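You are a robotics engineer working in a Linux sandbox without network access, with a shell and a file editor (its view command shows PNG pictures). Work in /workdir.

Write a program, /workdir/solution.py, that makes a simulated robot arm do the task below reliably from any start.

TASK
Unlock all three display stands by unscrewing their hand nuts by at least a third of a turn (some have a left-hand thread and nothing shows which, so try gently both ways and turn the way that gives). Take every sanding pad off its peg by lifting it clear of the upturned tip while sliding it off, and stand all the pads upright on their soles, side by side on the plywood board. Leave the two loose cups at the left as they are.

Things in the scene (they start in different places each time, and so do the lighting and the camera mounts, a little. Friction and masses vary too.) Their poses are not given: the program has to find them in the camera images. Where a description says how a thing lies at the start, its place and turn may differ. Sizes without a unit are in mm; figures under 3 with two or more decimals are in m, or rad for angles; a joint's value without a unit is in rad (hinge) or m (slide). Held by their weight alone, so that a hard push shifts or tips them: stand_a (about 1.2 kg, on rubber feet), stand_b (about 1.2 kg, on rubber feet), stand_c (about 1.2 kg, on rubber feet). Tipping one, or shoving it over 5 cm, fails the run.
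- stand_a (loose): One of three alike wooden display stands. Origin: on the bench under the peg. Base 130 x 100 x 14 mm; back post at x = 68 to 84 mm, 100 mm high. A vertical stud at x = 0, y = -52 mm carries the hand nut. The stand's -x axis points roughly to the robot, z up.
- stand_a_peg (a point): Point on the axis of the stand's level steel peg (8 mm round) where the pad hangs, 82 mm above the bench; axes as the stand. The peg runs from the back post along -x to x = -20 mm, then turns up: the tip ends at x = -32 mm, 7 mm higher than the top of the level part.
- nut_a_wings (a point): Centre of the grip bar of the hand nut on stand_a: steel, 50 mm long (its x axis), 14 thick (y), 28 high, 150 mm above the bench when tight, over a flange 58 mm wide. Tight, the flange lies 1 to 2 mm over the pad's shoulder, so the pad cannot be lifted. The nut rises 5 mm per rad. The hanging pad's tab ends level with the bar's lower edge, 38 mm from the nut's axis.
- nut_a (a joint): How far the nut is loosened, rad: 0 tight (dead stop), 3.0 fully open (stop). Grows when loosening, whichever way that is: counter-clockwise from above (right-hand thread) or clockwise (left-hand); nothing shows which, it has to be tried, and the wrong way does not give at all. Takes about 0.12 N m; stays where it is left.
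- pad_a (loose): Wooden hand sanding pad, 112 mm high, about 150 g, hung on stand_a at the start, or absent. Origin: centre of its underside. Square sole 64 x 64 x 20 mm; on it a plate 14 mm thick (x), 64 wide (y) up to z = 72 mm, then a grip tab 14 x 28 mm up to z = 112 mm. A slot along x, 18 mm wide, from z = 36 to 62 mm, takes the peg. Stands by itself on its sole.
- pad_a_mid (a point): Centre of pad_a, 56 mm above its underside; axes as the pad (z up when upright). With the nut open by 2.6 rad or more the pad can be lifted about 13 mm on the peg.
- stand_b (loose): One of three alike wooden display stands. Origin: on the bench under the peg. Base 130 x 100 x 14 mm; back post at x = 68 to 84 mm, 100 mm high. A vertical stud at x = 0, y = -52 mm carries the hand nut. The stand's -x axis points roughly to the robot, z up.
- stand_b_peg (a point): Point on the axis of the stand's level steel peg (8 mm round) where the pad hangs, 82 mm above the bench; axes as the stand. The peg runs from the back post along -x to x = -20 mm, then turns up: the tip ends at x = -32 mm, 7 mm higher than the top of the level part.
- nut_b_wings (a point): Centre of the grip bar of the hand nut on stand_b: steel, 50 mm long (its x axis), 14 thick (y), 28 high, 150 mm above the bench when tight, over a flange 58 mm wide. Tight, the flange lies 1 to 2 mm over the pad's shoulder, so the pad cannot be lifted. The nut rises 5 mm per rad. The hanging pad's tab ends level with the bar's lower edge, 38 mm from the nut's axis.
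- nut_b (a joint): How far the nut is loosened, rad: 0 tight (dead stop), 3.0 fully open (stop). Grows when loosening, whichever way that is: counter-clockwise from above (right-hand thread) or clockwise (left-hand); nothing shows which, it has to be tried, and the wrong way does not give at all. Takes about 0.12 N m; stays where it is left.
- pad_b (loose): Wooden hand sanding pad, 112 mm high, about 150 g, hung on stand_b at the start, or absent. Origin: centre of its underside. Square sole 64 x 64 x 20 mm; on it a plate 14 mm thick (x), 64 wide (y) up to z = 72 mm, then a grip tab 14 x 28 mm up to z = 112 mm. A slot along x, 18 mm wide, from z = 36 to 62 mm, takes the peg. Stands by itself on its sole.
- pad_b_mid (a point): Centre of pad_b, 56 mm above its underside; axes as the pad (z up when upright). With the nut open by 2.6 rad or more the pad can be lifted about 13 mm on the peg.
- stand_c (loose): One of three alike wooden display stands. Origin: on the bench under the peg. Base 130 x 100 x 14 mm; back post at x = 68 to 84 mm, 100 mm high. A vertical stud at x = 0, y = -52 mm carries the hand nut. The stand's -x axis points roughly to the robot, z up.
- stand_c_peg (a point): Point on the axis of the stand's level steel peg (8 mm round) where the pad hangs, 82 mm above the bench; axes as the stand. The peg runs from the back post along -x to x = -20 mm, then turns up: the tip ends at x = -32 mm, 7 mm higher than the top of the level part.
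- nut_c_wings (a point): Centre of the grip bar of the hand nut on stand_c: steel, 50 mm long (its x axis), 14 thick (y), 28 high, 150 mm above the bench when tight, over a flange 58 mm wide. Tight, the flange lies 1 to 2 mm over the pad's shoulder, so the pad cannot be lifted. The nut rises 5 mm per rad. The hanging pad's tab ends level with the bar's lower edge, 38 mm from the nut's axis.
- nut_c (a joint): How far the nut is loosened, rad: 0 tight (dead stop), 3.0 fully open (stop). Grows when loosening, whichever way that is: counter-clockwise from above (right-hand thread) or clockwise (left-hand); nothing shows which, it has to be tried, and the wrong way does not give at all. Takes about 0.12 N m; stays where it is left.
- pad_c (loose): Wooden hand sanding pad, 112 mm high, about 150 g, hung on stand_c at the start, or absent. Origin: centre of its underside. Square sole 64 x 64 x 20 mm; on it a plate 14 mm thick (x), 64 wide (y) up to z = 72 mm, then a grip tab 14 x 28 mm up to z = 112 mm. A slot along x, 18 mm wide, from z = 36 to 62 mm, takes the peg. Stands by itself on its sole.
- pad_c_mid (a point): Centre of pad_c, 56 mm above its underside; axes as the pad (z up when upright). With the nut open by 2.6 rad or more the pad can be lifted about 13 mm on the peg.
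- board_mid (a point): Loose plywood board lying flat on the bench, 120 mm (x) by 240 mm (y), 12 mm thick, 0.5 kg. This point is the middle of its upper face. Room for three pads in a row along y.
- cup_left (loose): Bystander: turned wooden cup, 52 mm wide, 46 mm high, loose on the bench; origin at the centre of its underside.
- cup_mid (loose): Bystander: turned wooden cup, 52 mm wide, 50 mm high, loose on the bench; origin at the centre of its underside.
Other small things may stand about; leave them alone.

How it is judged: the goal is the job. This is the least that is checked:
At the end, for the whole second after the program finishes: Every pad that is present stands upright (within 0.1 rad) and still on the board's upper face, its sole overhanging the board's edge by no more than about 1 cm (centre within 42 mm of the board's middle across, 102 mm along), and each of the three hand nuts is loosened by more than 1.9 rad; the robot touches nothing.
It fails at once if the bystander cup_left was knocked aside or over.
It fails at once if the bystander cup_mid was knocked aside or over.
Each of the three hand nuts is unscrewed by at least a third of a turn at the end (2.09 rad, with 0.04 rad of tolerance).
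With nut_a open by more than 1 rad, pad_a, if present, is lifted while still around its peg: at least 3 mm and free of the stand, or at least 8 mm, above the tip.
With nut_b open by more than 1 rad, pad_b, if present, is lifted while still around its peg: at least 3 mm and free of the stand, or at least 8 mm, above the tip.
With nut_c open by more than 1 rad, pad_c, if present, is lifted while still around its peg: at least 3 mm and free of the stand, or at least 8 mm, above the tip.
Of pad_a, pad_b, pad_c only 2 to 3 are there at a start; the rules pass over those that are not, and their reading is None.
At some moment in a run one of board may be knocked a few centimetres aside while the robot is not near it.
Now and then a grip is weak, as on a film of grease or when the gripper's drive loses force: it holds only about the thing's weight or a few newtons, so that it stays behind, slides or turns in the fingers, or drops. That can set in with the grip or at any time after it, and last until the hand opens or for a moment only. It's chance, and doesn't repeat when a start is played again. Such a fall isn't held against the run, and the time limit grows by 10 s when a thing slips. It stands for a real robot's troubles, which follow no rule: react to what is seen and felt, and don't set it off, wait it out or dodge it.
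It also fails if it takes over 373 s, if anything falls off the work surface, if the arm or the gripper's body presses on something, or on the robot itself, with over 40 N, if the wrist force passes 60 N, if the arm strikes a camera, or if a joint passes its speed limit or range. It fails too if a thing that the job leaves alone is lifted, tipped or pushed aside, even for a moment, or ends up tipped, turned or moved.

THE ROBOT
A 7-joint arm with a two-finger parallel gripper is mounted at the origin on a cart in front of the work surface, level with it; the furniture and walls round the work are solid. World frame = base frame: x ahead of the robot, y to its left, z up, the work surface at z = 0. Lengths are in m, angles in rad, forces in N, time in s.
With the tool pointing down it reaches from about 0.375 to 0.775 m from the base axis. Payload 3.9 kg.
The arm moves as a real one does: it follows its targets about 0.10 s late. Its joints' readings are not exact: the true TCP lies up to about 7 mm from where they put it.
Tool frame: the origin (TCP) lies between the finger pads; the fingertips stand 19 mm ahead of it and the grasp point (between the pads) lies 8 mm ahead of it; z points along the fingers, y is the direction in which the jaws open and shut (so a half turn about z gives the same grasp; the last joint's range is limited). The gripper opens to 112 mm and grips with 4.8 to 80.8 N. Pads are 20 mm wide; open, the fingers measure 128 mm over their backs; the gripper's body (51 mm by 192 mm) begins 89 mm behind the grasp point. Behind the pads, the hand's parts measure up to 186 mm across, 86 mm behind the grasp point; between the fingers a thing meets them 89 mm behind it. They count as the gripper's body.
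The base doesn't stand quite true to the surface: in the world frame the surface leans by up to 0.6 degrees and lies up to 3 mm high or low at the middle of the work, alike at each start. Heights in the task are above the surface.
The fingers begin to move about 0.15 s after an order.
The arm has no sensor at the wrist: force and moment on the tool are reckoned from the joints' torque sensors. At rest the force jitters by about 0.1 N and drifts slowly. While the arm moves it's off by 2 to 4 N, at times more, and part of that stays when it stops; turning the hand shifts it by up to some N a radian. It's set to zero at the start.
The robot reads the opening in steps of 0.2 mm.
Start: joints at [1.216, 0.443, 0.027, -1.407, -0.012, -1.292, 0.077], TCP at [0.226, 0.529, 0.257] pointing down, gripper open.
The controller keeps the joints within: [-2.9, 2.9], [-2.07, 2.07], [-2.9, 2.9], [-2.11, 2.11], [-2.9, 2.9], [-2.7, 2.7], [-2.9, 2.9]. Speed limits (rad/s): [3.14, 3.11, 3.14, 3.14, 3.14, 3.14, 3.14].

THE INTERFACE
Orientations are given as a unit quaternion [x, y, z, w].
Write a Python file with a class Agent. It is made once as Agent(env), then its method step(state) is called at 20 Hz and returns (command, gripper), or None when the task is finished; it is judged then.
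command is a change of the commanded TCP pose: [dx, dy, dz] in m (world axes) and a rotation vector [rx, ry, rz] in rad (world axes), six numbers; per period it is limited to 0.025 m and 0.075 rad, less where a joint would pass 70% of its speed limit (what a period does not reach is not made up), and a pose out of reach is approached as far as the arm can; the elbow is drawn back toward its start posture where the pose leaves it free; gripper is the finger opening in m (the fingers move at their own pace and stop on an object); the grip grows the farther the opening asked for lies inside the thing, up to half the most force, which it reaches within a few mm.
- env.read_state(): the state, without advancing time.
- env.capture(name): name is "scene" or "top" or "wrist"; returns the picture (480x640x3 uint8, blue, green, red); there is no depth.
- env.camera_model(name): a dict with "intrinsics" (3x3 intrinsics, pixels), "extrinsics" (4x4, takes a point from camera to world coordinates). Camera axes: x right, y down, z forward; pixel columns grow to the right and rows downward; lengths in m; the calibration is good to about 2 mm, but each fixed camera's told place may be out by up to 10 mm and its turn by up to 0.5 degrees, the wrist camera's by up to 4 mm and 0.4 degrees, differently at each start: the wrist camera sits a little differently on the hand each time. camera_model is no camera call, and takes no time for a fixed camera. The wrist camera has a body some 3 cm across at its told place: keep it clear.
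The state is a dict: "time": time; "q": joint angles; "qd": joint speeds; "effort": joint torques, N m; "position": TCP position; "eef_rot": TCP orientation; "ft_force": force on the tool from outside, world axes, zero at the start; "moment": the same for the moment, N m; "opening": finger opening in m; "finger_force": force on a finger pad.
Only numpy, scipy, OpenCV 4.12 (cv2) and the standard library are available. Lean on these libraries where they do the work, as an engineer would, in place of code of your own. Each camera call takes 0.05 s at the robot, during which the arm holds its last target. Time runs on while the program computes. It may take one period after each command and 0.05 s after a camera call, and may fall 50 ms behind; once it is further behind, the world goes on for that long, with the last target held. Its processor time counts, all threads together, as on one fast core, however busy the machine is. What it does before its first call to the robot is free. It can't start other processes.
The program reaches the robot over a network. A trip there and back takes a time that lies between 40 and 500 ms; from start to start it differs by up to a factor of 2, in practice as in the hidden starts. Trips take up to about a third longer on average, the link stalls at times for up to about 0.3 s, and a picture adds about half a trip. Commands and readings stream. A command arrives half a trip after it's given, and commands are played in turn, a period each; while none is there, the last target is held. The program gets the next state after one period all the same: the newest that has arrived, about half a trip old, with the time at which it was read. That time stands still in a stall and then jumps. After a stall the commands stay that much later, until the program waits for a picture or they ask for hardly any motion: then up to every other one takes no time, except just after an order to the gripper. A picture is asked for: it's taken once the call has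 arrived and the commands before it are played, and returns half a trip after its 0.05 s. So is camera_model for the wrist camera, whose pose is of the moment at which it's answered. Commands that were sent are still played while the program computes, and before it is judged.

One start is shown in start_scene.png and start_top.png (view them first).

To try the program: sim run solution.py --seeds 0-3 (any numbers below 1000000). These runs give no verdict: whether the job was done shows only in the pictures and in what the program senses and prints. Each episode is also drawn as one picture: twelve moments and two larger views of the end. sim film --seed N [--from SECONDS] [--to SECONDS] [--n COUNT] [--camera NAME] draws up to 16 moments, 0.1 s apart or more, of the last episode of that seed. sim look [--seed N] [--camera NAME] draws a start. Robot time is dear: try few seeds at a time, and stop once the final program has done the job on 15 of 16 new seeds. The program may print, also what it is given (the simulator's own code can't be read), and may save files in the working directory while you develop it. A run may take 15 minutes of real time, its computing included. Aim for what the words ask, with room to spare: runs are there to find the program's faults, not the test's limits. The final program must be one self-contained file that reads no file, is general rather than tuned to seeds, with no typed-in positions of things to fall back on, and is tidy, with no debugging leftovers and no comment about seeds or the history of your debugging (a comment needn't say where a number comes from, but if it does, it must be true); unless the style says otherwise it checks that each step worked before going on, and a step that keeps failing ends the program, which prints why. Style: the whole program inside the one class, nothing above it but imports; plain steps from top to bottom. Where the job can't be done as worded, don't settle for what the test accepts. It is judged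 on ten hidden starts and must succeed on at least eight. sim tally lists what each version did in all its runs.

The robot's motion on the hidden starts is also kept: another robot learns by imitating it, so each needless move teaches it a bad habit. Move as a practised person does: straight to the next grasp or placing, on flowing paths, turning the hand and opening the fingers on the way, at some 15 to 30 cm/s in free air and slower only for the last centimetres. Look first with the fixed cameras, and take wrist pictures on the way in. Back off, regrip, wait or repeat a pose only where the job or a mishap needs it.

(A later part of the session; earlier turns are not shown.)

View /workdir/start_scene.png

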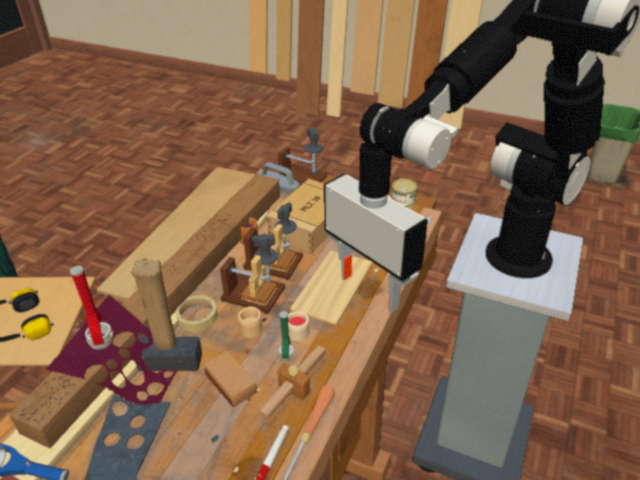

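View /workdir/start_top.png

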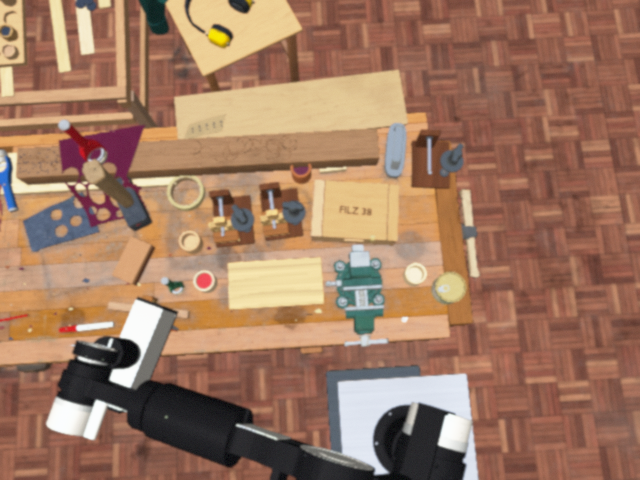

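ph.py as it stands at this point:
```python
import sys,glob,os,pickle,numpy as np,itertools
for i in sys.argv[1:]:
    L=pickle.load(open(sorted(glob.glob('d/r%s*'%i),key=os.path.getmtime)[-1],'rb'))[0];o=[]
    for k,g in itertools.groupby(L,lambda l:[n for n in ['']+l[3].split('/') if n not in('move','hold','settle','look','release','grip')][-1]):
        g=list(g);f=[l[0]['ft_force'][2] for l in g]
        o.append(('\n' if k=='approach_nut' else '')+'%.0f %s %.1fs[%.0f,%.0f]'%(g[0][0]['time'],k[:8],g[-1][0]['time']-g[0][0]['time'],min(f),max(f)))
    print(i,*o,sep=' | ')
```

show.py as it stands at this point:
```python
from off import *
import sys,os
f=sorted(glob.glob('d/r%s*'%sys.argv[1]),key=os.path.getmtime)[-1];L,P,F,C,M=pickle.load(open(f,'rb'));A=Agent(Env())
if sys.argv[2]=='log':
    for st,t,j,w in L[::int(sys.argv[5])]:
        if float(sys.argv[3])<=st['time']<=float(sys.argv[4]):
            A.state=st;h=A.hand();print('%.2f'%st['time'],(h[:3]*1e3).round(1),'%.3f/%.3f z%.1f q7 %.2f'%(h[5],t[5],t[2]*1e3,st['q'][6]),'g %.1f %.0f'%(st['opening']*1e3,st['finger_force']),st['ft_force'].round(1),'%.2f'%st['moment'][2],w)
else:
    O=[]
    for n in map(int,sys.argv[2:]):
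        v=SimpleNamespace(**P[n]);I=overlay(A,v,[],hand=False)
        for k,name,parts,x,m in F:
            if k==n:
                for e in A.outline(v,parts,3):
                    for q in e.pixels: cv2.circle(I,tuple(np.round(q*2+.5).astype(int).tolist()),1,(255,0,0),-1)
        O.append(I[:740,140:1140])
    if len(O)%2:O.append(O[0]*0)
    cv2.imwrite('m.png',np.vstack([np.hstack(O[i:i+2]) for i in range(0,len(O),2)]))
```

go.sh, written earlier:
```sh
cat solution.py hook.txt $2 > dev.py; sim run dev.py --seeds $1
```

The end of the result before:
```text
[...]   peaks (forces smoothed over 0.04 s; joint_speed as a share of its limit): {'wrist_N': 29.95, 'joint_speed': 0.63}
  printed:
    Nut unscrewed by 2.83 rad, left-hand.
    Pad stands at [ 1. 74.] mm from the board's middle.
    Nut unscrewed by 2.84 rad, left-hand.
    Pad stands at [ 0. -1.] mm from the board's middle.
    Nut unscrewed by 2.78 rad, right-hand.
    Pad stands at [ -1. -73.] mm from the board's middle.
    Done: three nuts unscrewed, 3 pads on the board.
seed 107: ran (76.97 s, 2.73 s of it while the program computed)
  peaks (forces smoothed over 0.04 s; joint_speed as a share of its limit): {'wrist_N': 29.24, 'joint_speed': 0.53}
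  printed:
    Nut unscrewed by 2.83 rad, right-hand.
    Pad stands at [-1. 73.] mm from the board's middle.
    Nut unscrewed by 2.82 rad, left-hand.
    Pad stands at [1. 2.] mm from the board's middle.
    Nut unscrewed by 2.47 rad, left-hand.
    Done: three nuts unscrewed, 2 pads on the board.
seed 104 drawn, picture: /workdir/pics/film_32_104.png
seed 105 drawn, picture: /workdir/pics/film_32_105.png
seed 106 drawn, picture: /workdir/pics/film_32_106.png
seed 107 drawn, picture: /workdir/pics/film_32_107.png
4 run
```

```bash
cd /workdir && sim run solution.py --seeds 108-111 | grep -v drawn; sim tally | tail -1; cat > ends.py <<'E'
import cv2,glob,sys,os,numpy as np
T=[]
for s in sys.argv[1:]:
    t=cv2.resize(cv2.imread(max(glob.glob('pics/film_*_%s.png'%s),key=os.path.getmtime))[675:],None,fx=.8,fy=.8,interpolation=cv2.INTER_AREA);cv2.putText(t,s,(10,340),0,1,(0,255,255),2);T.append(t)
if len(T)%2:T.append(T[0]*0)
cv2.imwrite('m.png',np.vstack([np.hstack(T[i:i+2]) for i in range(0,len(T),2)]))
E
python3 ends.py 104 105 106 107 108 109 110 111
```

View /workdir/m.png

```text
seed 108: ran (86.65 s, 2.19 s of it while the program computed)
  peaks (forces smoothed over 0.04 s; joint_speed as a share of its limit): {'wrist_N': 27.27, 'joint_speed': 0.5}
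  printed:
    Nut unscrewed by 2.83 rad, left-hand.
    Pad stands at [ 1. 74.] mm from the board's middle.
    Nut unscrewed by 2.83 rad, right-hand.
    Pad stands at [-1.  2.] mm from the board's middle.
    Nut unscrewed by 2.79 rad, left-hand.
    Pad stands at [ -0. -69.] mm from the board's middle.
    Done: three nuts unscrewed, 3 pads on the board.
seed 109: ran (81.33 s, 1.97 s of it while the program computed)
  peaks (forces smoothed over 0.04 s; joint_speed as a share of its limit): {'wrist_N': 31.61, 'joint_speed': 0.48}
  printed:
    Nut unscrewed by 2.84 rad, left-hand.
    Pad stands at [ 0. 74.] mm from the board's middle.
    Nut unscrewed by 2.83 rad, right-hand.
    Pad stands at [0. 2.] mm from the board's middle.
    Nut unscrewed by 2.80 rad, left-hand.
    Pad stands at [  1. -68.] mm from the board's middle.
    Done: three nuts unscrewed, 3 pads on the board.
seed 110: ran (87.24 s, 2.6 s of it while the program computed)
  peaks (forces smoothed over 0.04 s; joint_speed as a share of its limit): {'wrist_N': 38.78, 'joint_speed': 0.63}
  printed:
    Nut unscrewed by 2.83 rad, left-hand.
    Pad stands at [-0. 73.] mm from the board's middle.
    Nut unscrewed by 2.84 rad, left-hand.
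    The pad did not come along; taking a new hold.
    Pad stands at [1. 2.] mm from the board's middle.
    Nut unscrewed by 2.80 rad, right-hand.
    Pad stands at [ -0. -71.] mm from the board's middle.
    Done: three nuts unscrewed, 3 pads on the board.
seed 111: ran (78.71 s, 1.93 s of it while the program computed)
  peaks (forces smoothed over 0.04 s; joint_speed as a share of its limit): {'wrist_N': 26.14, 'joint_speed': 0.42}
  printed:
    Nut unscrewed by 2.83 rad, left-hand.
    Pad stands at [ 0. 73.] mm from the board's middle.
    Nut unscrewed by 2.84 rad, right-hand.
    Pad stands at [0. 3.] mm from the board's middle.
    Nut unscrewed by 2.31 rad, left-hand.
    Done: three nuts unscrewed, 2 pads on the board.
4 run
version 15, solution.py as it stands: 9 runs, on seeds 101,104-111; peak wrist force 39 N, highest fall 0 mm, largest shift of a thing to be left alone 19 mm
```

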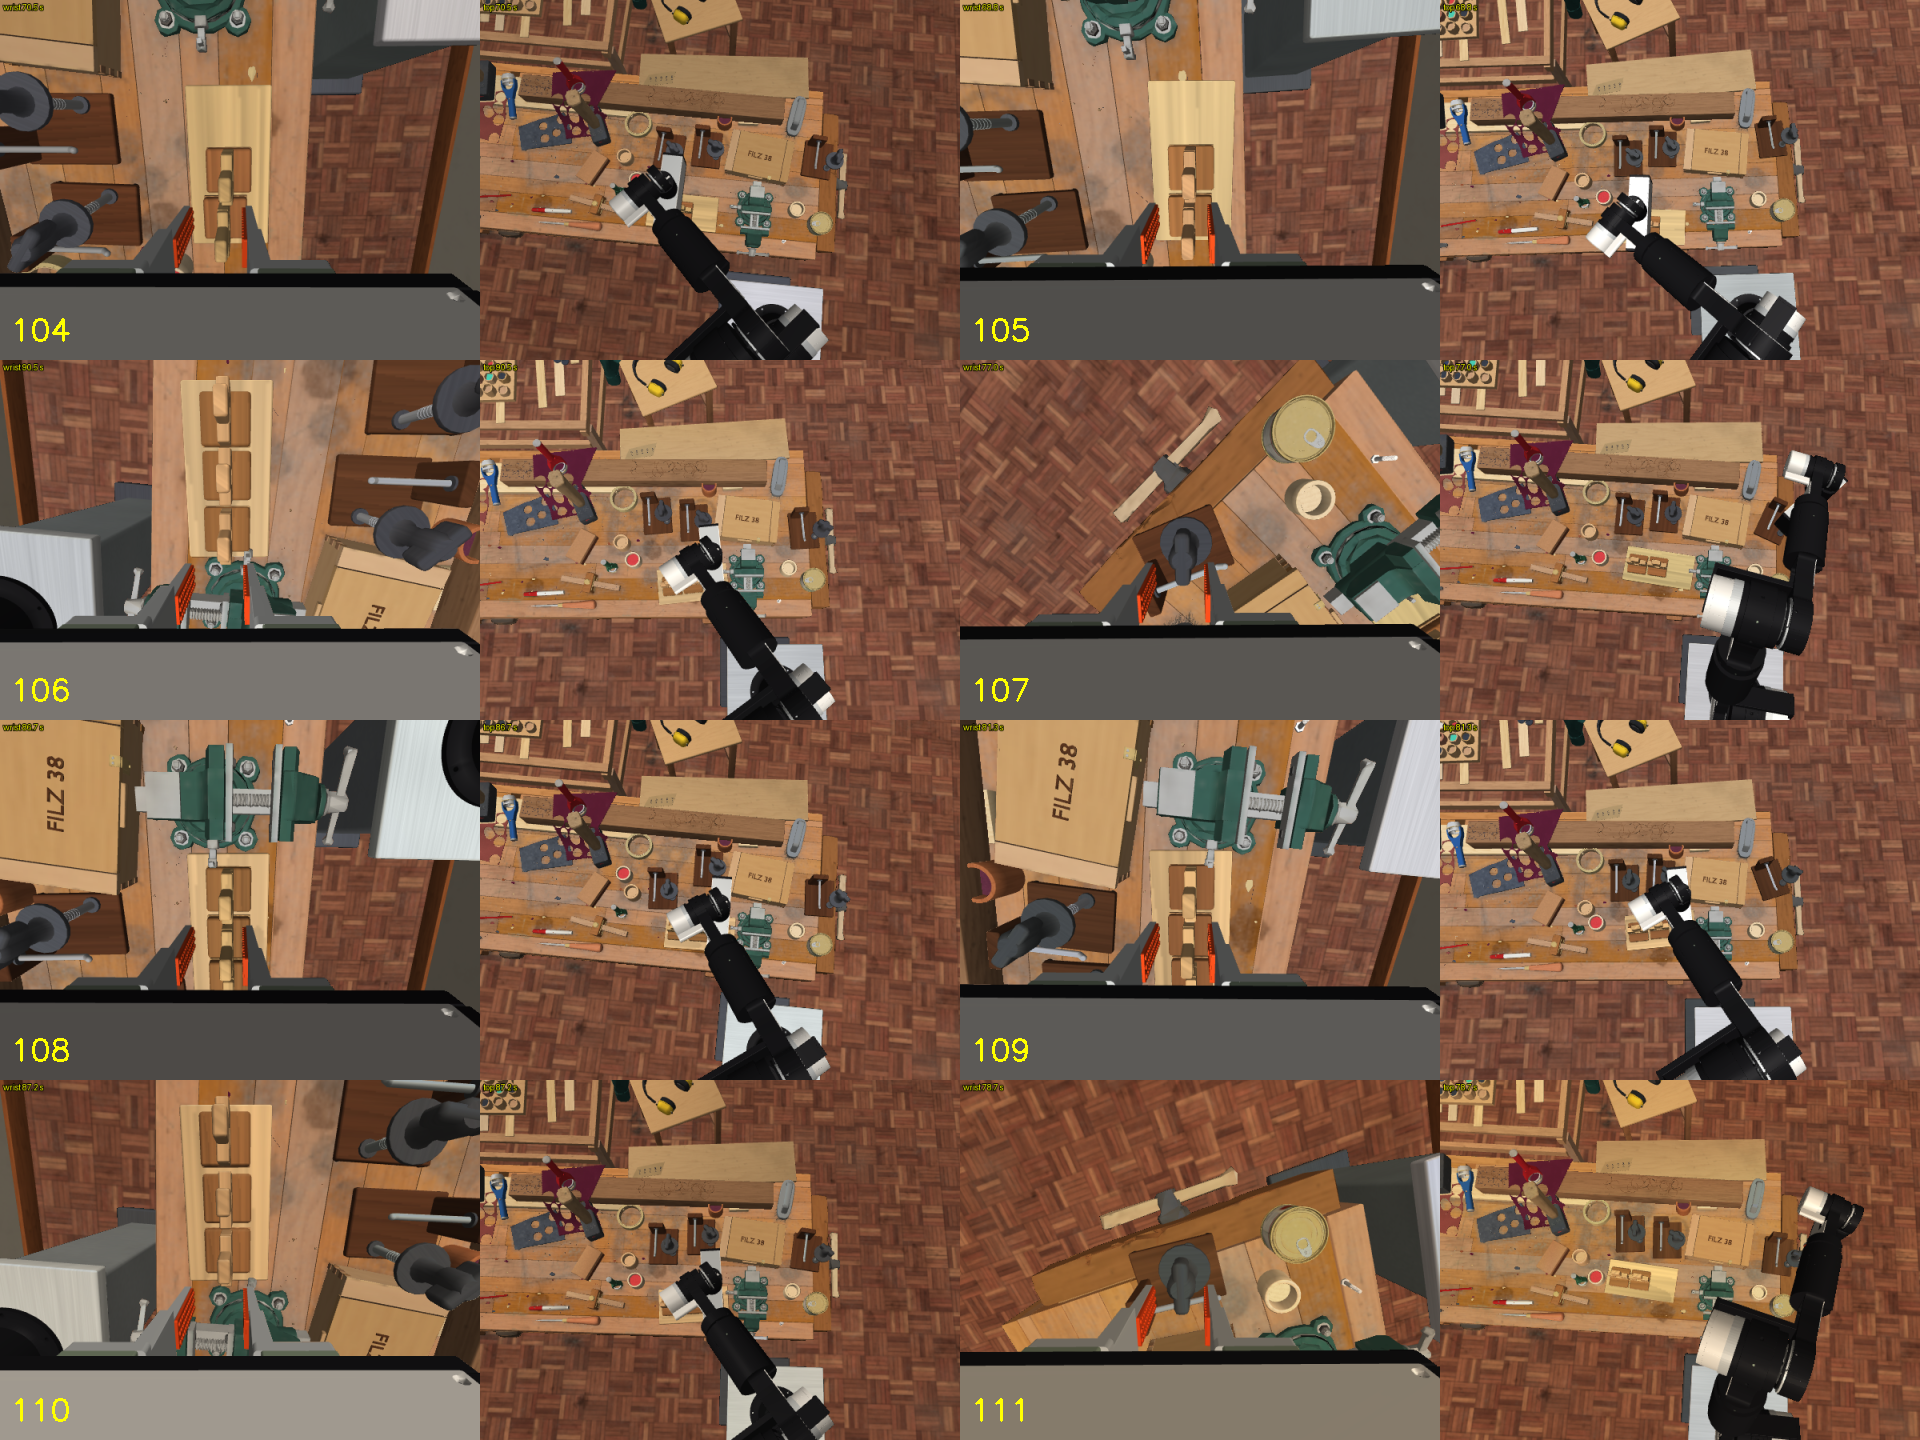

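```bash
cd /workdir && cat > moved.py <<'E'
import cv2,sys,subprocess,numpy as np
T=[]
for a in sys.argv[1:]:
    s,t=a.split(':')
    f=subprocess.run(f'sim film --seed {s} --camera top --from 0 --to {t} --n 2',shell=True,capture_output=True,text=True).stdout.split()[-1]
    I=cv2.imread(f);w=I.shape[1]//2;a,b=I[:,:w],I[:,w:]
    t=np.hstack([x[110:340,130:500] for x in(a,b,cv2.convertScaleAbs(cv2.absdiff(a,b),alpha=3))]);t=cv2.resize(t,None,fx=1.4,fy=1.4);cv2.putText(t,s,(10,300),0,1,(0,255,255),2);T.append(t)
cv2.imwrite('m.png',np.vstack(T[:5]))
if T[5:]:cv2.imwrite('m2.png',np.vstack(T[5:]))
E
python3 moved.py 101:70 104:52 105:52 106:72 107:72 108:68 109:64 110:70 111:74
```

View /workdir/m.png

View /workdir/m2.png

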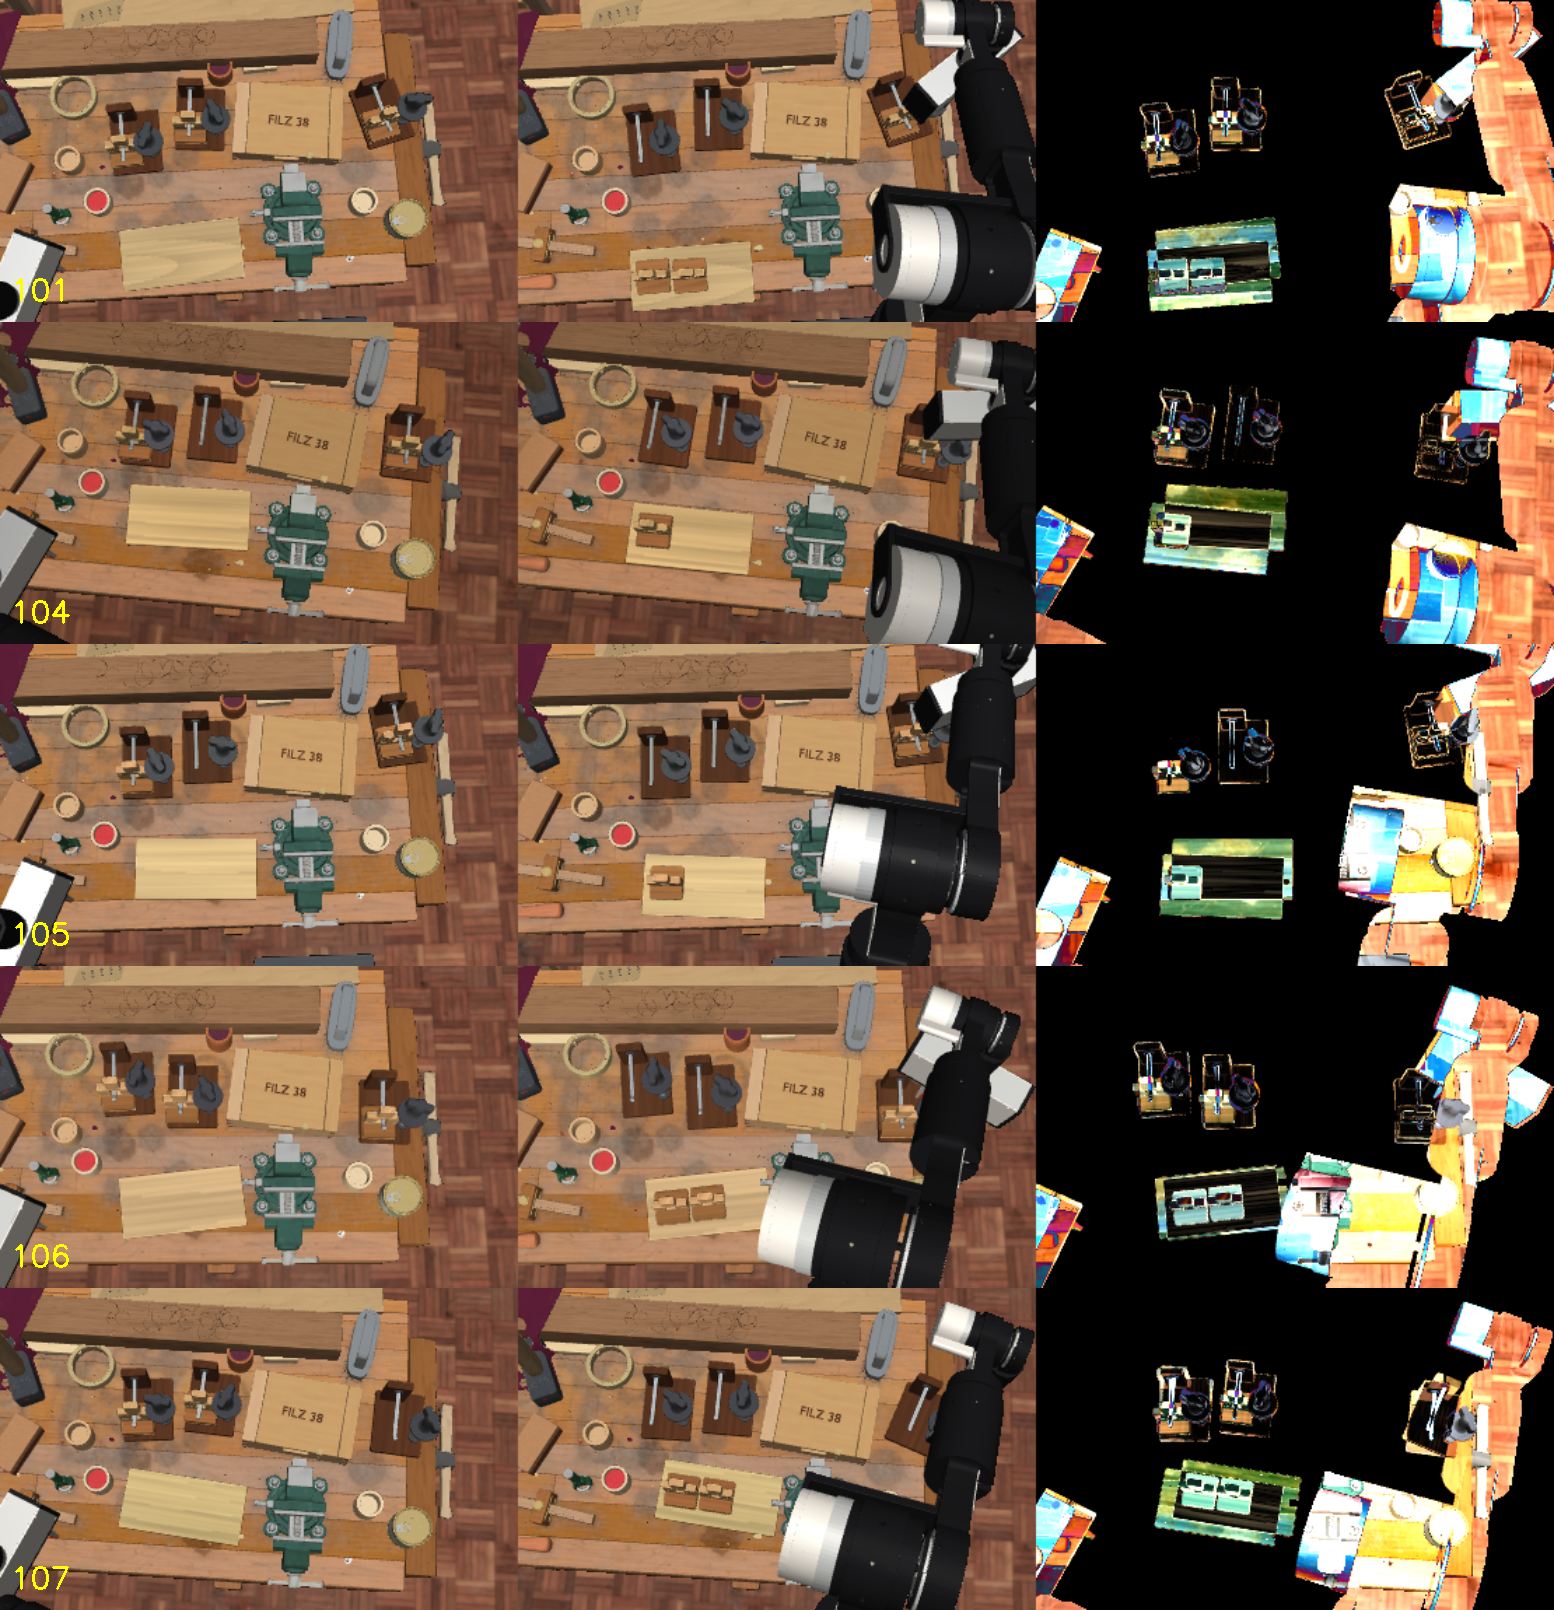

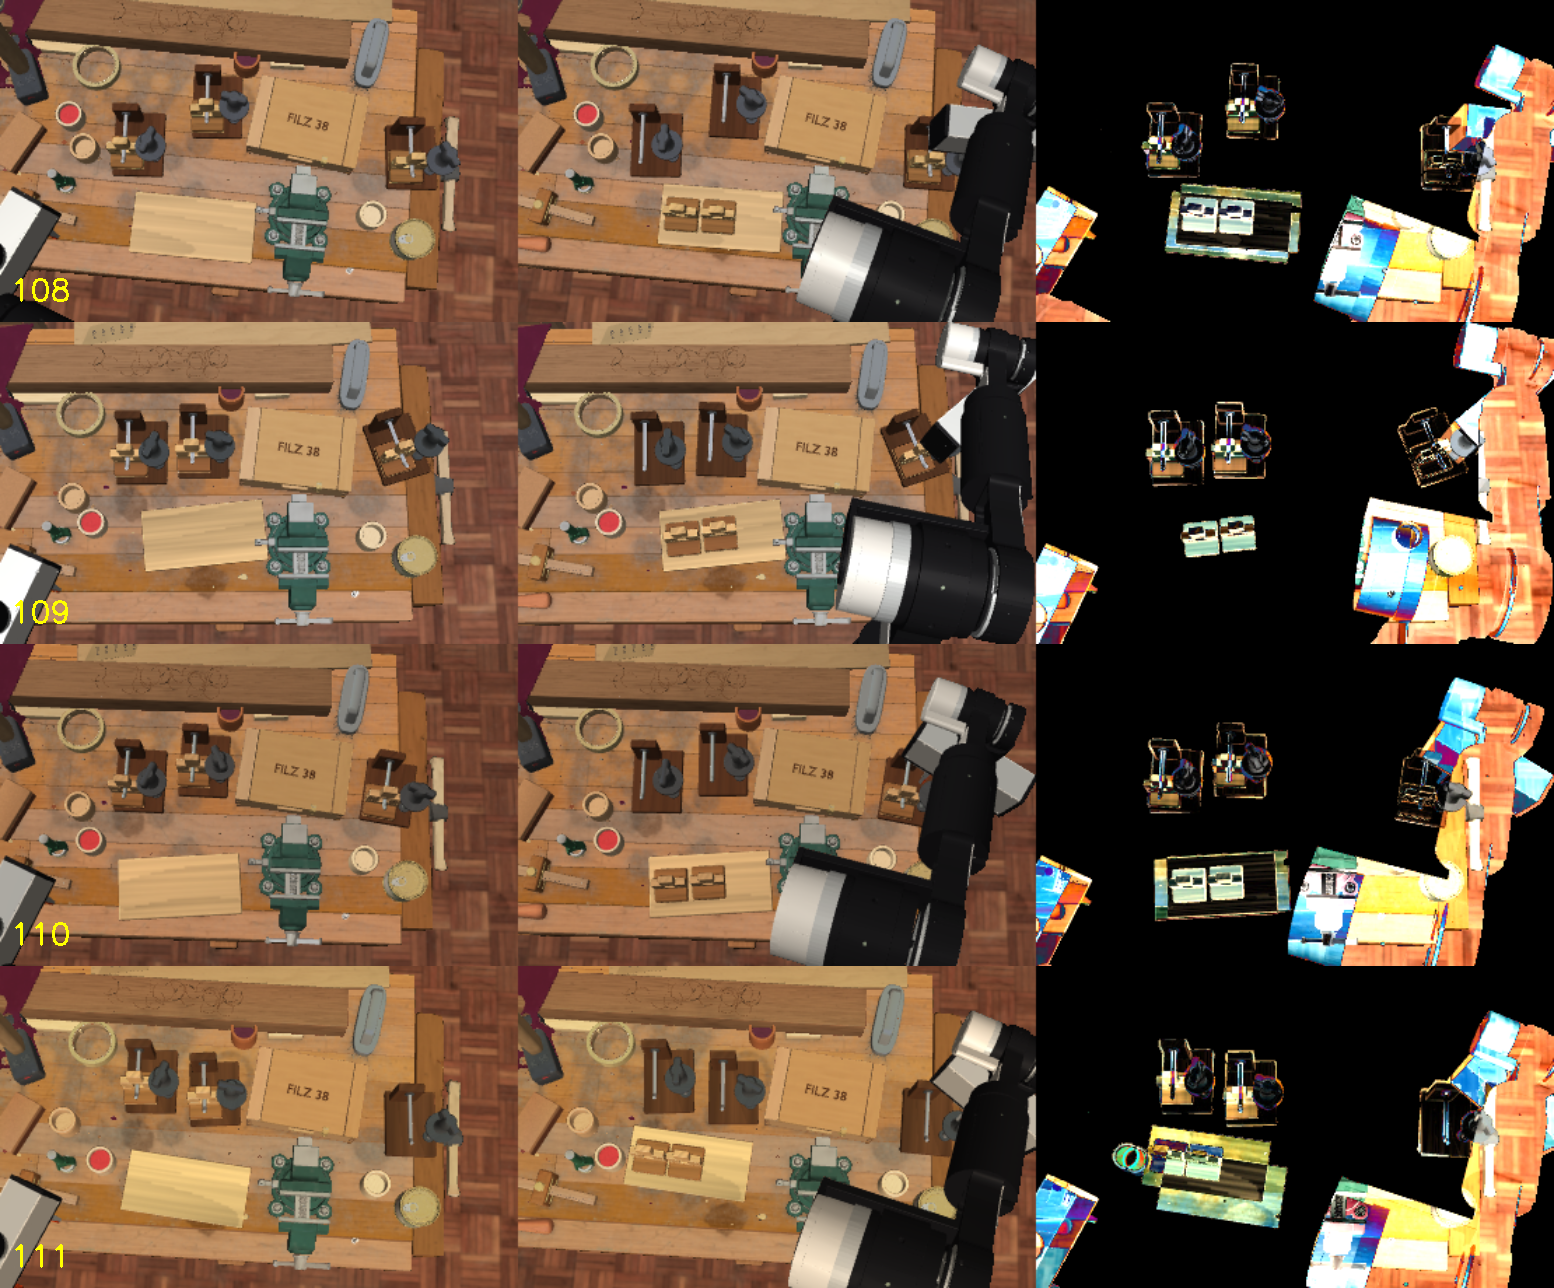

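```bash
cd /workdir && cat > strip.py <<'E'
import cv2,sys,subprocess,numpy as np
s,a,b=sys.argv[1:4];x0=int(sys.argv[4]) if len(sys.argv)>4 else 75
f=subprocess.run(f'sim film --seed {s} --camera top --from {a} --to {b} --n 16',shell=True,capture_output=True,text=True).stdout.split()[-1]
I=cv2.imread(f)
T=[cv2.resize(I[r*225+65:r*225+165,c*300+x0:c*300+x0+110],None,fx=3,fy=3,interpolation=cv2.INTER_CUBIC) for r in range(4) for c in range(4)]
for t,x in zip(T,np.linspace(float(a),float(b),16)): cv2.putText(t,'%.1f'%x,(3,18),0,.6,(0,255,255),2)
cv2.imwrite('m.png',np.vstack([np.hstack(T[i:i+4]) for i in range(0,16,4)]))
E
python3 strip.py 111 0 72; cp $(sim film --seed 107 --camera wrist --from 58 --to 76 --n 16 | awk '{print $2}') m2.png
```

View /workdir/m.png

View /workdir/m2.png

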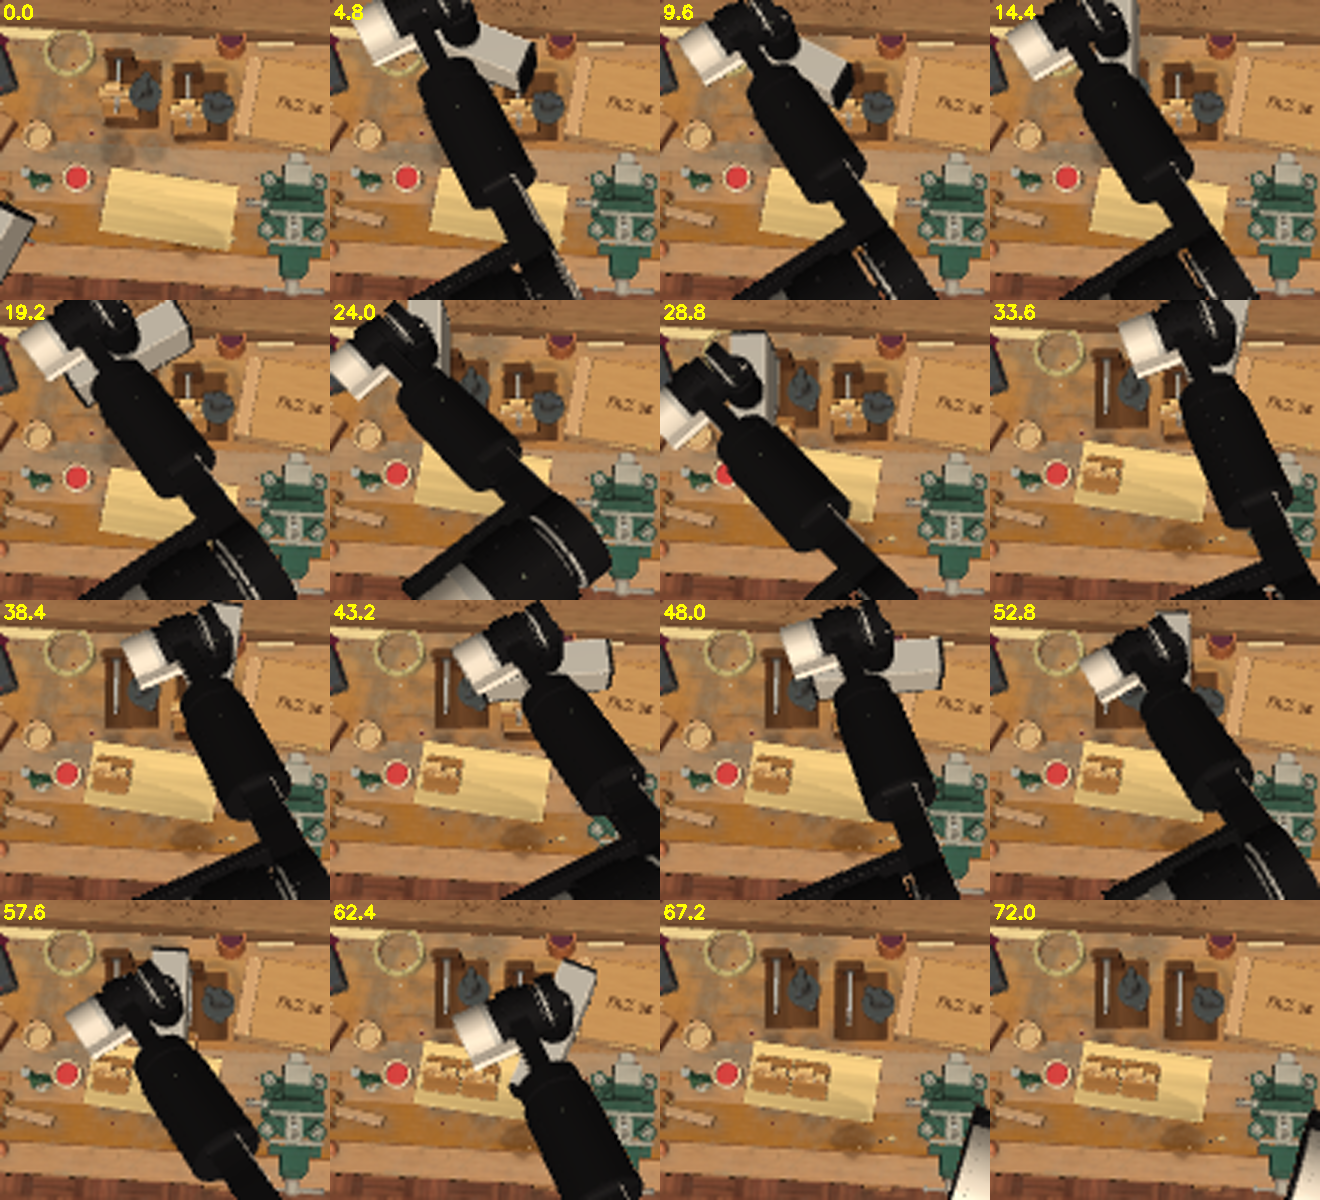

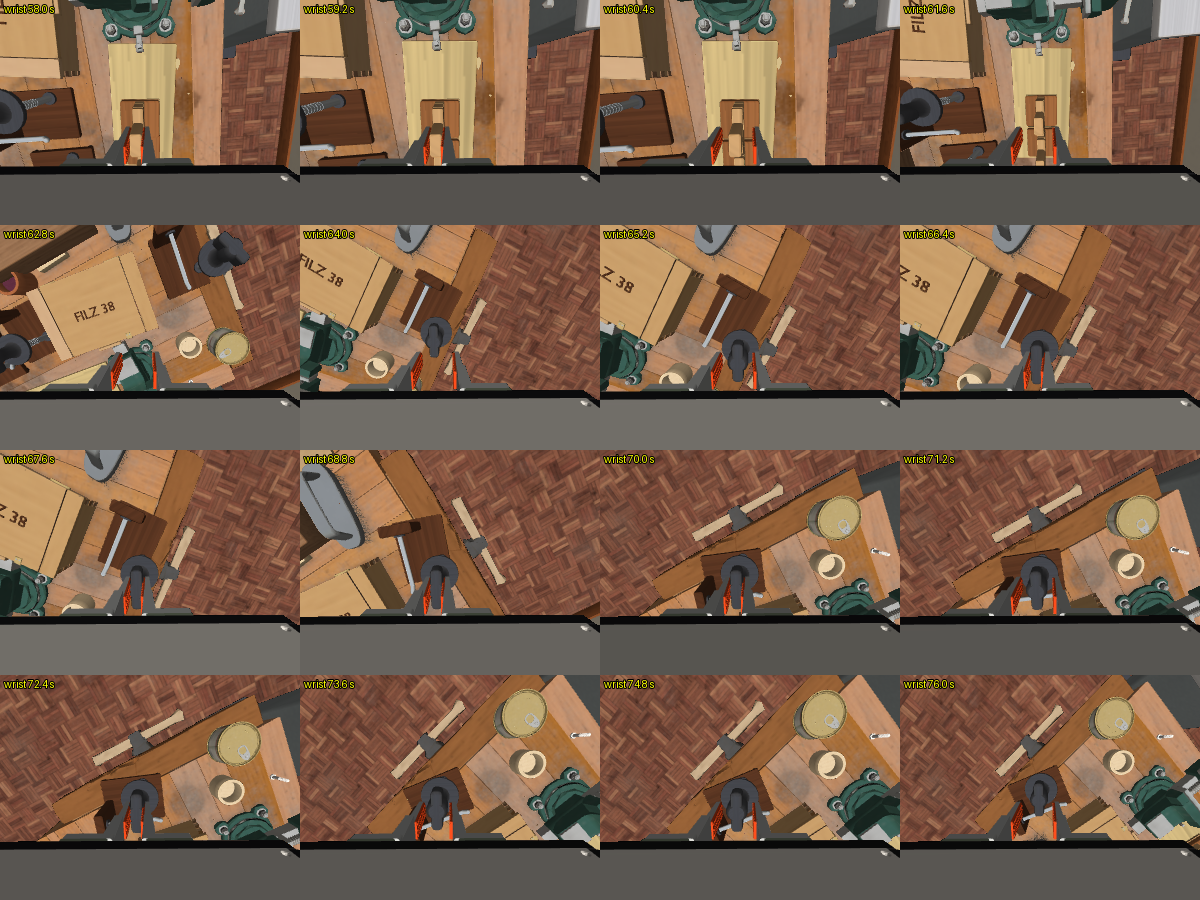

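```bash
cd /workdir && sh go.sh 107 > o.txt; grep -v "^$" o.txt | tail -22; ID=$(grep -o "ID [0-9_]*" o.txt | cut -c4-); python3 ph.py $ID; python3 show.py $ID log 64 78 2
```

```text
    28.8 #9 locate_pad [-0.4 -0.2  0.1  7.4  9.7  5.7] 0.83
    28.8 #9 fit_board [394.  283.9  11.6   0.    0.  -88.8] 1.00
    Pad stands at [-0. 73.] mm from the board's middle.
    31.6 #10 locate_stand th0 [567.9 295.8  -2.4   6.   -1.5 -50.2  54. ] 1.00
    36.4 #11 try_both_ways_t th0[5.16 2.   6.51 0.34] [ 566.1  296.7   -0.8    5.6   -5.6    7.9 -119. ] 0.98
    39.5 #12 measure_nut th-1 [  564.3   295.6    -1.7     1.7     3.1    -9.1 -1974.8] 0.91
    46.6 #13 measure_nut th-1 [  565.6   296.2    -0.9     9.9    -3.7   -11.  -2820.3] 0.96
    Nut unscrewed by 2.82 rad, left-hand.
    53.7 #16 measure_held_pad [ 0.4  0.3  0.8 -2.7] 0.82
    53.7 #16 fit_board [394.9 283.1  10.7  -0.1   0.1 -85.5] 0.89
    57.8 #17 locate_pad [ 0.3 -0.3  0.3  8.1 -6.1  1.5] 0.91
    57.8 #17 fit_board [395.1 282.8  11.2   0.1   0.  -88.1] 0.97
    Pad stands at [1. 3.] mm from the board's middle.
    61.2 #18 locate_stand th0 [552.2 -82.5  -3.   20.2  -2.2 -64.6   3.6] 0.98
    64.7 #19 try_both_ways_t th0[-2.12 -1.04 10.21  0.27] [552.2 -82.9  -2.2  19.8  -4.  -67.7 -66.4] 0.98
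    68.0 #20 measure_nut th-1 [  568.3   -84.7    -3.     12.5    -2.   -349.7 -2196.9] 0.94
    71.4 #21 measure_nut th-1 [  566.1   -86.4    -3.8    14.5     1.7  -381.2 -2470.9] 0.94
    Nut unscrewed by 2.47 rad, left-hand.
    Done: three nuts unscrewed, 2 pads on the board.
    lag 10 {0.073: array([-0.   ,  0.073, -3.137]), 0.002: array([0.001, 0.003, 0.002])}
seed 107 drawn, picture: /workdir/pics/film_37_107.png
1 run
18213_23691 | 
0 approach 2.9s[-1,2] | 3 unscrew 2.0s[-0,2] | 5 grip_nut 0.8s[0,2] | 6 try_both 1.9s[0,33] | 8 turn_nut 2.3s[20,29] | 10 unscrew 5.2s[-2,23] | 16 grip_nut 1.1s[-0,2] | 17 turn_nut 0.8s[3,12] | 18 unscrew 0.7s[-2,8] | 18 lift_on_ 4.4s[-4,2] | 23 slide_of 2.0s[-4,-1] | 25 carry 0.1s[-3,-2] | 25 descend 2.2s[-3,1] | 27 set_down 1.0s[-2,8] | 
28 approach 2.7s[-2,1] | 31 unscrew 1.8s[-1,3] | 33 grip_nut 1.0s[-0,2] | 34 try_both 1.9s[2,8] | 36 turn_nut 2.3s[-8,14] | 38 unscrew 5.1s[-6,1] | 43 grip_nut 1.0s[-1,1] | 44 turn_nut 1.0s[3,13] | 45 unscrew 0.7s[-1,9] | 46 lift_on_ 4.8s[-3,2] | 51 slide_of 2.1s[-4,-0] | 53 carry 0.1s[-3,-2] | 53 descend 2.0s[-2,1] | 55 set_down 1.9s[-2,17] | 
57 approach 3.3s[-4,2] | 61 unscrew 1.9s[-1,2] | 63 grip_nut 0.8s[0,3] | 63 try_both 0.8s[4,12] | 64 turn_nut 2.5s[-0,16] | 67 unscrew 1.8s[-1,25] | 69 grip_nut 0.8s[-1,1] | 70 turn_nut 0.5s[2,13] | 70 unscrew 0.7s[-9,15] | 71  1.6s[-4,0]
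64.05 [ 548.4 -137.9  158.4] 0.396/0.354 z157.5 q7 -0.58 g 14.0 11 [-0.  -0.1 10. ] 0.46 unscrew/try_both_ways/settle/hold
64.12 [ 548.4 -137.9  158.5] 0.378/0.354 z157.5 q7 -0.56 g 14.0 11 [-1.6 -1.1 10.9] 0.36 unscrew/try_both_ways/settle/hold
64.25 [ 548.5 -137.9  158.5] 0.362/0.352 z157.5 q7 -0.55 g 14.0 11 [-1.6  0.3 12.4] 0.33 unscrew/turn_nut
64.85 [ 548.5 -137.9  158.5] 0.358/0.319 z157.3 q7 -0.55 g 14.0 11 [-1.2  0.4 12.4] 0.43 unscrew/turn_nut
64.93 [ 548.5 -137.9  158.5] 0.358/0.224 z157.3 q7 -0.55 g 14.0 11 [-1.2  0.3 12.4] 0.42 unscrew/turn_nut
65.03 [ 548.5 -137.9  158.5] 0.358/0.089 z157.9 q7 -0.55 g 14.0 11 [-1.   0.4 12.4] 0.43 unscrew/turn_nut
65.14 [ 548.4 -137.9  158.6] 0.350/-0.051 z158.7 q7 -0.54 g 14.0 11 [-0.7 -0.4 10.7] 0.51 unscrew/turn_nut
65.25 [ 548.6 -138.   158.7] 0.306/-0.191 z159.5 q7 -0.50 g 14.0 12 [-2.9  0.3 15.3] 0.40 unscrew/turn_nut
65.31 [ 548.8 -138.1  158.9] 0.261/-0.331 z160.3 q7 -0.46 g 14.0 13 [-3.3  0.7 15.9] 0.57 unscrew/turn_nut
65.42 [ 549.5 -137.7  159.4] 0.134/-0.471 z161.1 q7 -0.35 g 14.0 12 [-0.9  0.6 13.7] 0.58 unscrew/turn_nut
65.48 [ 549.8 -137.5  159.5] 0.069/-0.611 z161.9 q7 -0.29 g 14.0 12 [-1.1  2.2 11. ] 0.07 unscrew/turn_nut
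65.60 [ 550.  -136.9  159.8] -0.053/-0.751 z162.6 q7 -0.18 g 14.0 12 [-0.8  1.6  7.4] 0.18 unscrew/turn_nut
65.73 [ 549.9 -136.6  160.3] -0.233/-0.891 z163.4 q7 -0.01 g 14.0 12 [-0.3  3.1  5.6] -0.14 unscrew/turn_nut
65.85 [ 549.9 -136.5  160.9] -0.395/-1.031 z164.2 q7 0.14 g 14.0 12 [0.4 3.7 3.5] -0.30 unscrew/turn_nut
65.92 [ 549.9 -136.5  161.4] -0.500/-1.171 z165.0 q7 0.23 g 14.0 12 [0.6 2.5 2.5] -0.03 unscrew/turn_nut
66.05 [ 549.8 -136.5  162.3] -0.675/-1.311 z165.7 q7 0.39 g 14.0 12 [-0.7  2.4  2.3] -0.03 unscrew/turn_nut
66.15 [ 549.8 -136.5  163. ] -0.815/-1.451 z166.5 q7 0.52 g 14.0 12 [-0.5  3.5  2. ] -0.36 unscrew/turn_nut
66.25 [ 549.8 -136.5  163.6] -0.955/-1.591 z167.2 q7 0.65 g 14.0 11 [-0.6  2.1  1.9] 0.09 unscrew/turn_nut
66.33 [ 549.8 -136.5  164.2] -1.072/-1.731 z167.9 q7 0.76 g 14.0 11 [-0.   3.4  1.3] -0.32 unscrew/turn_nut
66.43 [ 549.8 -136.5  164.9] -1.212/-1.871 z168.6 q7 0.89 g 14.0 11 [1.  3.2 2.1] -0.31 unscrew/turn_nut
66.53 [ 549.8 -136.5  165.6] -1.352/-1.992 z169.2 q7 1.02 g 14.0 11 [0.1 4.  1.1] -0.32 unscrew/turn_nut
66.64 [ 549.7 -136.4  166.3] -1.504/-2.056 z169.5 q7 1.16 g 14.0 11 [-0.6  3.5  1. ] -0.07 unscrew/turn_nut
66.73 [ 549.6 -136.4  166.9] -1.632/-2.068 z169.5 q7 1.28 g 14.0 11 [-0.8  4.5  0.2] -0.04 unscrew/turn_nut
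66.84 [ 549.6 -136.4  167.7] -1.784/-2.068 z169.5 q7 1.42 g 14.0 11 [-0.3  5.1 -0.6] -0.14 unscrew/release/hold
66.94 [ 549.6 -136.4  168.3] -1.915/-2.068 z169.5 q7 1.54 g 14.0 11 [-0.1  5.3  0.4] -0.06 unscrew/release/hold
67.04 [ 549.6 -136.5  168.8] -2.010/-2.068 z169.5 q7 1.63 g 14.0 11 [0.3 6.1 0.7] -0.13 unscrew/release/hold
67.15 [ 549.7 -136.4  168.9] -2.056/-2.068 z169.5 q7 1.68 g 14.0 12 [-0.7  4.5  9.1] -0.09 unscrew/release/hold
67.24 [ 549.9 -136.5  168.7] -2.063/-2.068 z169.5 q7 1.69 g 14.0 14 [-2.6  4.3 25. ] -0.04 unscrew/release/hold
67.35 [ 550.7 -135.7  168.4] -2.065/-2.068 z169.5 q7 1.70 g 16.0 0 [0.4 2.4 0.3] -0.07 unscrew/release/hold
67.45 [ 550.2 -134.5  166.9] -2.064/-2.068 z169.5 q7 1.71 g 26.6 0 [0.1 3.  1. ] -0.12 unscrew/look/hold
67.55 [ 549.4 -135.1  167.3] -2.065/-2.067 z169.5 q7 1.71 g 36.1 0 [0.2 4.  1.3] -0.29 unscrew/move
68.29 [ 548.7 -137.6  170.2] -2.068/-2.059 z169.8 q7 1.74 g 38.0 0 [ 0.4  3.6 -0.3] -0.28 unscrew/move
68.39 [ 548.7 -137.6  170.2] -2.068/-2.047 z170.2 q7 1.74 g 38.0 0 [ 0.5  4.  -0.4] -0.33 unscrew/move
68.47 [ 548.7 -137.6  170.2] -2.068/-2.043 z170.4 q7 1.74 g 38.0 0 [ 0.6  3.9 -0.4] -0.35 unscrew/move
68.58 [ 548.6 -137.6  169.9] -2.067/-2.043 z170.4 q7 1.74 g 38.0 0 [ 0.3  2.4 -0.2] -0.24 unscrew/settle/hold
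68.64 [ 548.8 -137.1  170. ] -2.063/-2.043 z170.4 q7 1.74 g 38.0 0 [ 0.3  2.2 -0.2] -0.22 unscrew/settle/hold
68.81 [ 550.  -135.6  170.7] -2.048/-2.043 z170.3 q7 1.74 g 38.0 0 [-0.5  2.6  0.4] -0.00 unscrew/grip_nut
68.89 [ 550.4 -135.   171. ] -2.044/-2.043 z170.1 q7 1.74 g 38.0 0 [-0.2  3.1 -0.2] -0.07 unscrew/grip_nut
68.99 [ 550.4 -135.1  171. ] -2.043/-2.043 z169.9 q7 1.75 g 38.0 0 [-0.8  3.3  0. ] -0.00 unscrew/grip_nut
69.11 [ 550.3 -135.3  171. ] -2.043/-2.043 z169.7 q7 1.75 g 38.0 0 [-0.   3.4 -0.3] -0.17 unscrew/grip_nut
69.17 [ 550.3 -135.4  171. ] -2.043/-2.043 z169.5 q7 1.76 g 38.0 0 [ 0.1  3.  -0.5] -0.21 unscrew/grip_nut
69.27 [ 550.3 -135.4  170.8] -2.043/-2.043 z169.3 q7 1.76 g 36.5 0 [-0.1  3.  -0.5] -0.15 unscrew/grip_nut
69.41 [ 550.3 -135.3  170.5] -2.043/-2.043 z169.1 q7 1.76 g 21.5 0 [-0.1  3.   0.1] -0.18 unscrew/grip_nut
69.48 [ 550.3 -135.3  170.4] -2.043/-2.043 z168.9 q7 1.77 g 15.2 0 [-0.2  2.8 -0.1] -0.16 unscrew/grip_nut
69.61 [ 550.2 -135.3  170.2] -2.043/-2.043 z168.7 q7 1.77 g 14.0 10 [0.4 3.6 1. ] -0.38 unscrew/grip_nut
69.69 [ 550.2 -135.4  170.2] -2.043/-2.054 z168.5 q7 1.77 g 14.0 11 [-0.1  3.4  2.9] -0.41 unscrew/turn_nut
69.80 [ 550.2 -135.4  170.2] -2.043/-2.116 z168.6 q7 1.78 g 14.0 11 [0.  4.  5.2] -0.51 unscrew/turn_nut
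69.87 [ 550.2 -135.4  170.2] -2.043/-2.229 z169.3 q7 1.78 g 14.0 11 [-0.5  4.4  6.4] -0.53 unscrew/turn_nut
69.96 [ 550.2 -135.5  170.2] -2.043/-2.317 z170.1 q7 1.78 g 14.0 11 [-0.6  4.   7.5] -0.56 unscrew/turn_nut
70.09 [ 550.2 -135.5  170.2] -2.052/-2.345 z170.4 q7 1.79 g 14.0 11 [-1.6  4.5  8.2] -0.20 unscrew/turn_nut
70.17 [ 550.3 -135.5  170.2] -2.080/-2.346 z170.4 q7 1.82 g 14.0 12 [-3.4  4.4 13.1] 0.28 unscrew/turn_nut/hold
70.30 [ 549.6 -135.9  170.9] -2.198/-2.346 z170.4 q7 1.93 g 14.0 11 [ 3.6  6.  -1.5] -0.13 unscrew/release/hold
70.40 [ 548.3 -136.6  171.4] -2.286/-2.346 z170.4 q7 2.01 g 14.0 12 [ 1.6  5.3 -8.7] -0.32 unscrew/release/hold
70.49 [ 548.3 -136.8  171.6] -2.329/-2.346 z170.4 q7 2.05 g 14.0 12 [ 1.8  4.1 -7.2] -0.33 unscrew/release/hold
70.58 [ 548.5 -136.8  171.9] -2.343/-2.346 z170.4 q7 2.07 g 14.0 12 [ 2.1  3.9 -8.4] -0.43 unscrew/release/hold
70.70 [ 549.1 -135.6  172.3] -2.349/-2.346 z170.4 q7 2.08 g 14.0 1 [-1.5  4.7 -2.8] -0.07 unscrew/release/hold
70.79 [ 550.8 -134.6  172.5] -2.346/-2.346 z170.4 q7 2.08 g 21.8 0 [ 1.6  3.8 -0.2] -0.31 unscrew/look/hold
70.88 [ 551.4 -134.3  172. ] -2.345/-2.346 z170.4 q7 2.08 g 32.7 0 [1.5 2.7 0.6] -0.36 unscrew/look/hold
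72.03 [ 550.1 -135.3  171. ] -2.346/-2.346 z172.9 q7 2.10 g 38.0 0 [ 0.2  3.9 -0.4] 0.01 move
72.13 [ 550.  -135.3  171. ] -2.346/-2.346 z185.1 q7 2.10 g 38.0 0 [ 0.4  4.  -0.8] -0.01 move
72.24 [ 550.1 -135.3  171. ] -2.346/-2.346 z202.3 q7 2.10 g 38.0 0 [ 0.4  3.8 -0.9] -0.01 move
72.34 [ 550.1 -135.4  171.3] -2.347/-2.346 z210.9 q7 2.10 g 38.0 0 [ 0.9  3.8 -0.9] -0.18 move
72.44 [ 549.2 -135.2  173.9] -2.346/-2.346 z212.0 q7 2.10 g 38.0 0 [ 1.4  3.  -3.6] -0.37 move
```

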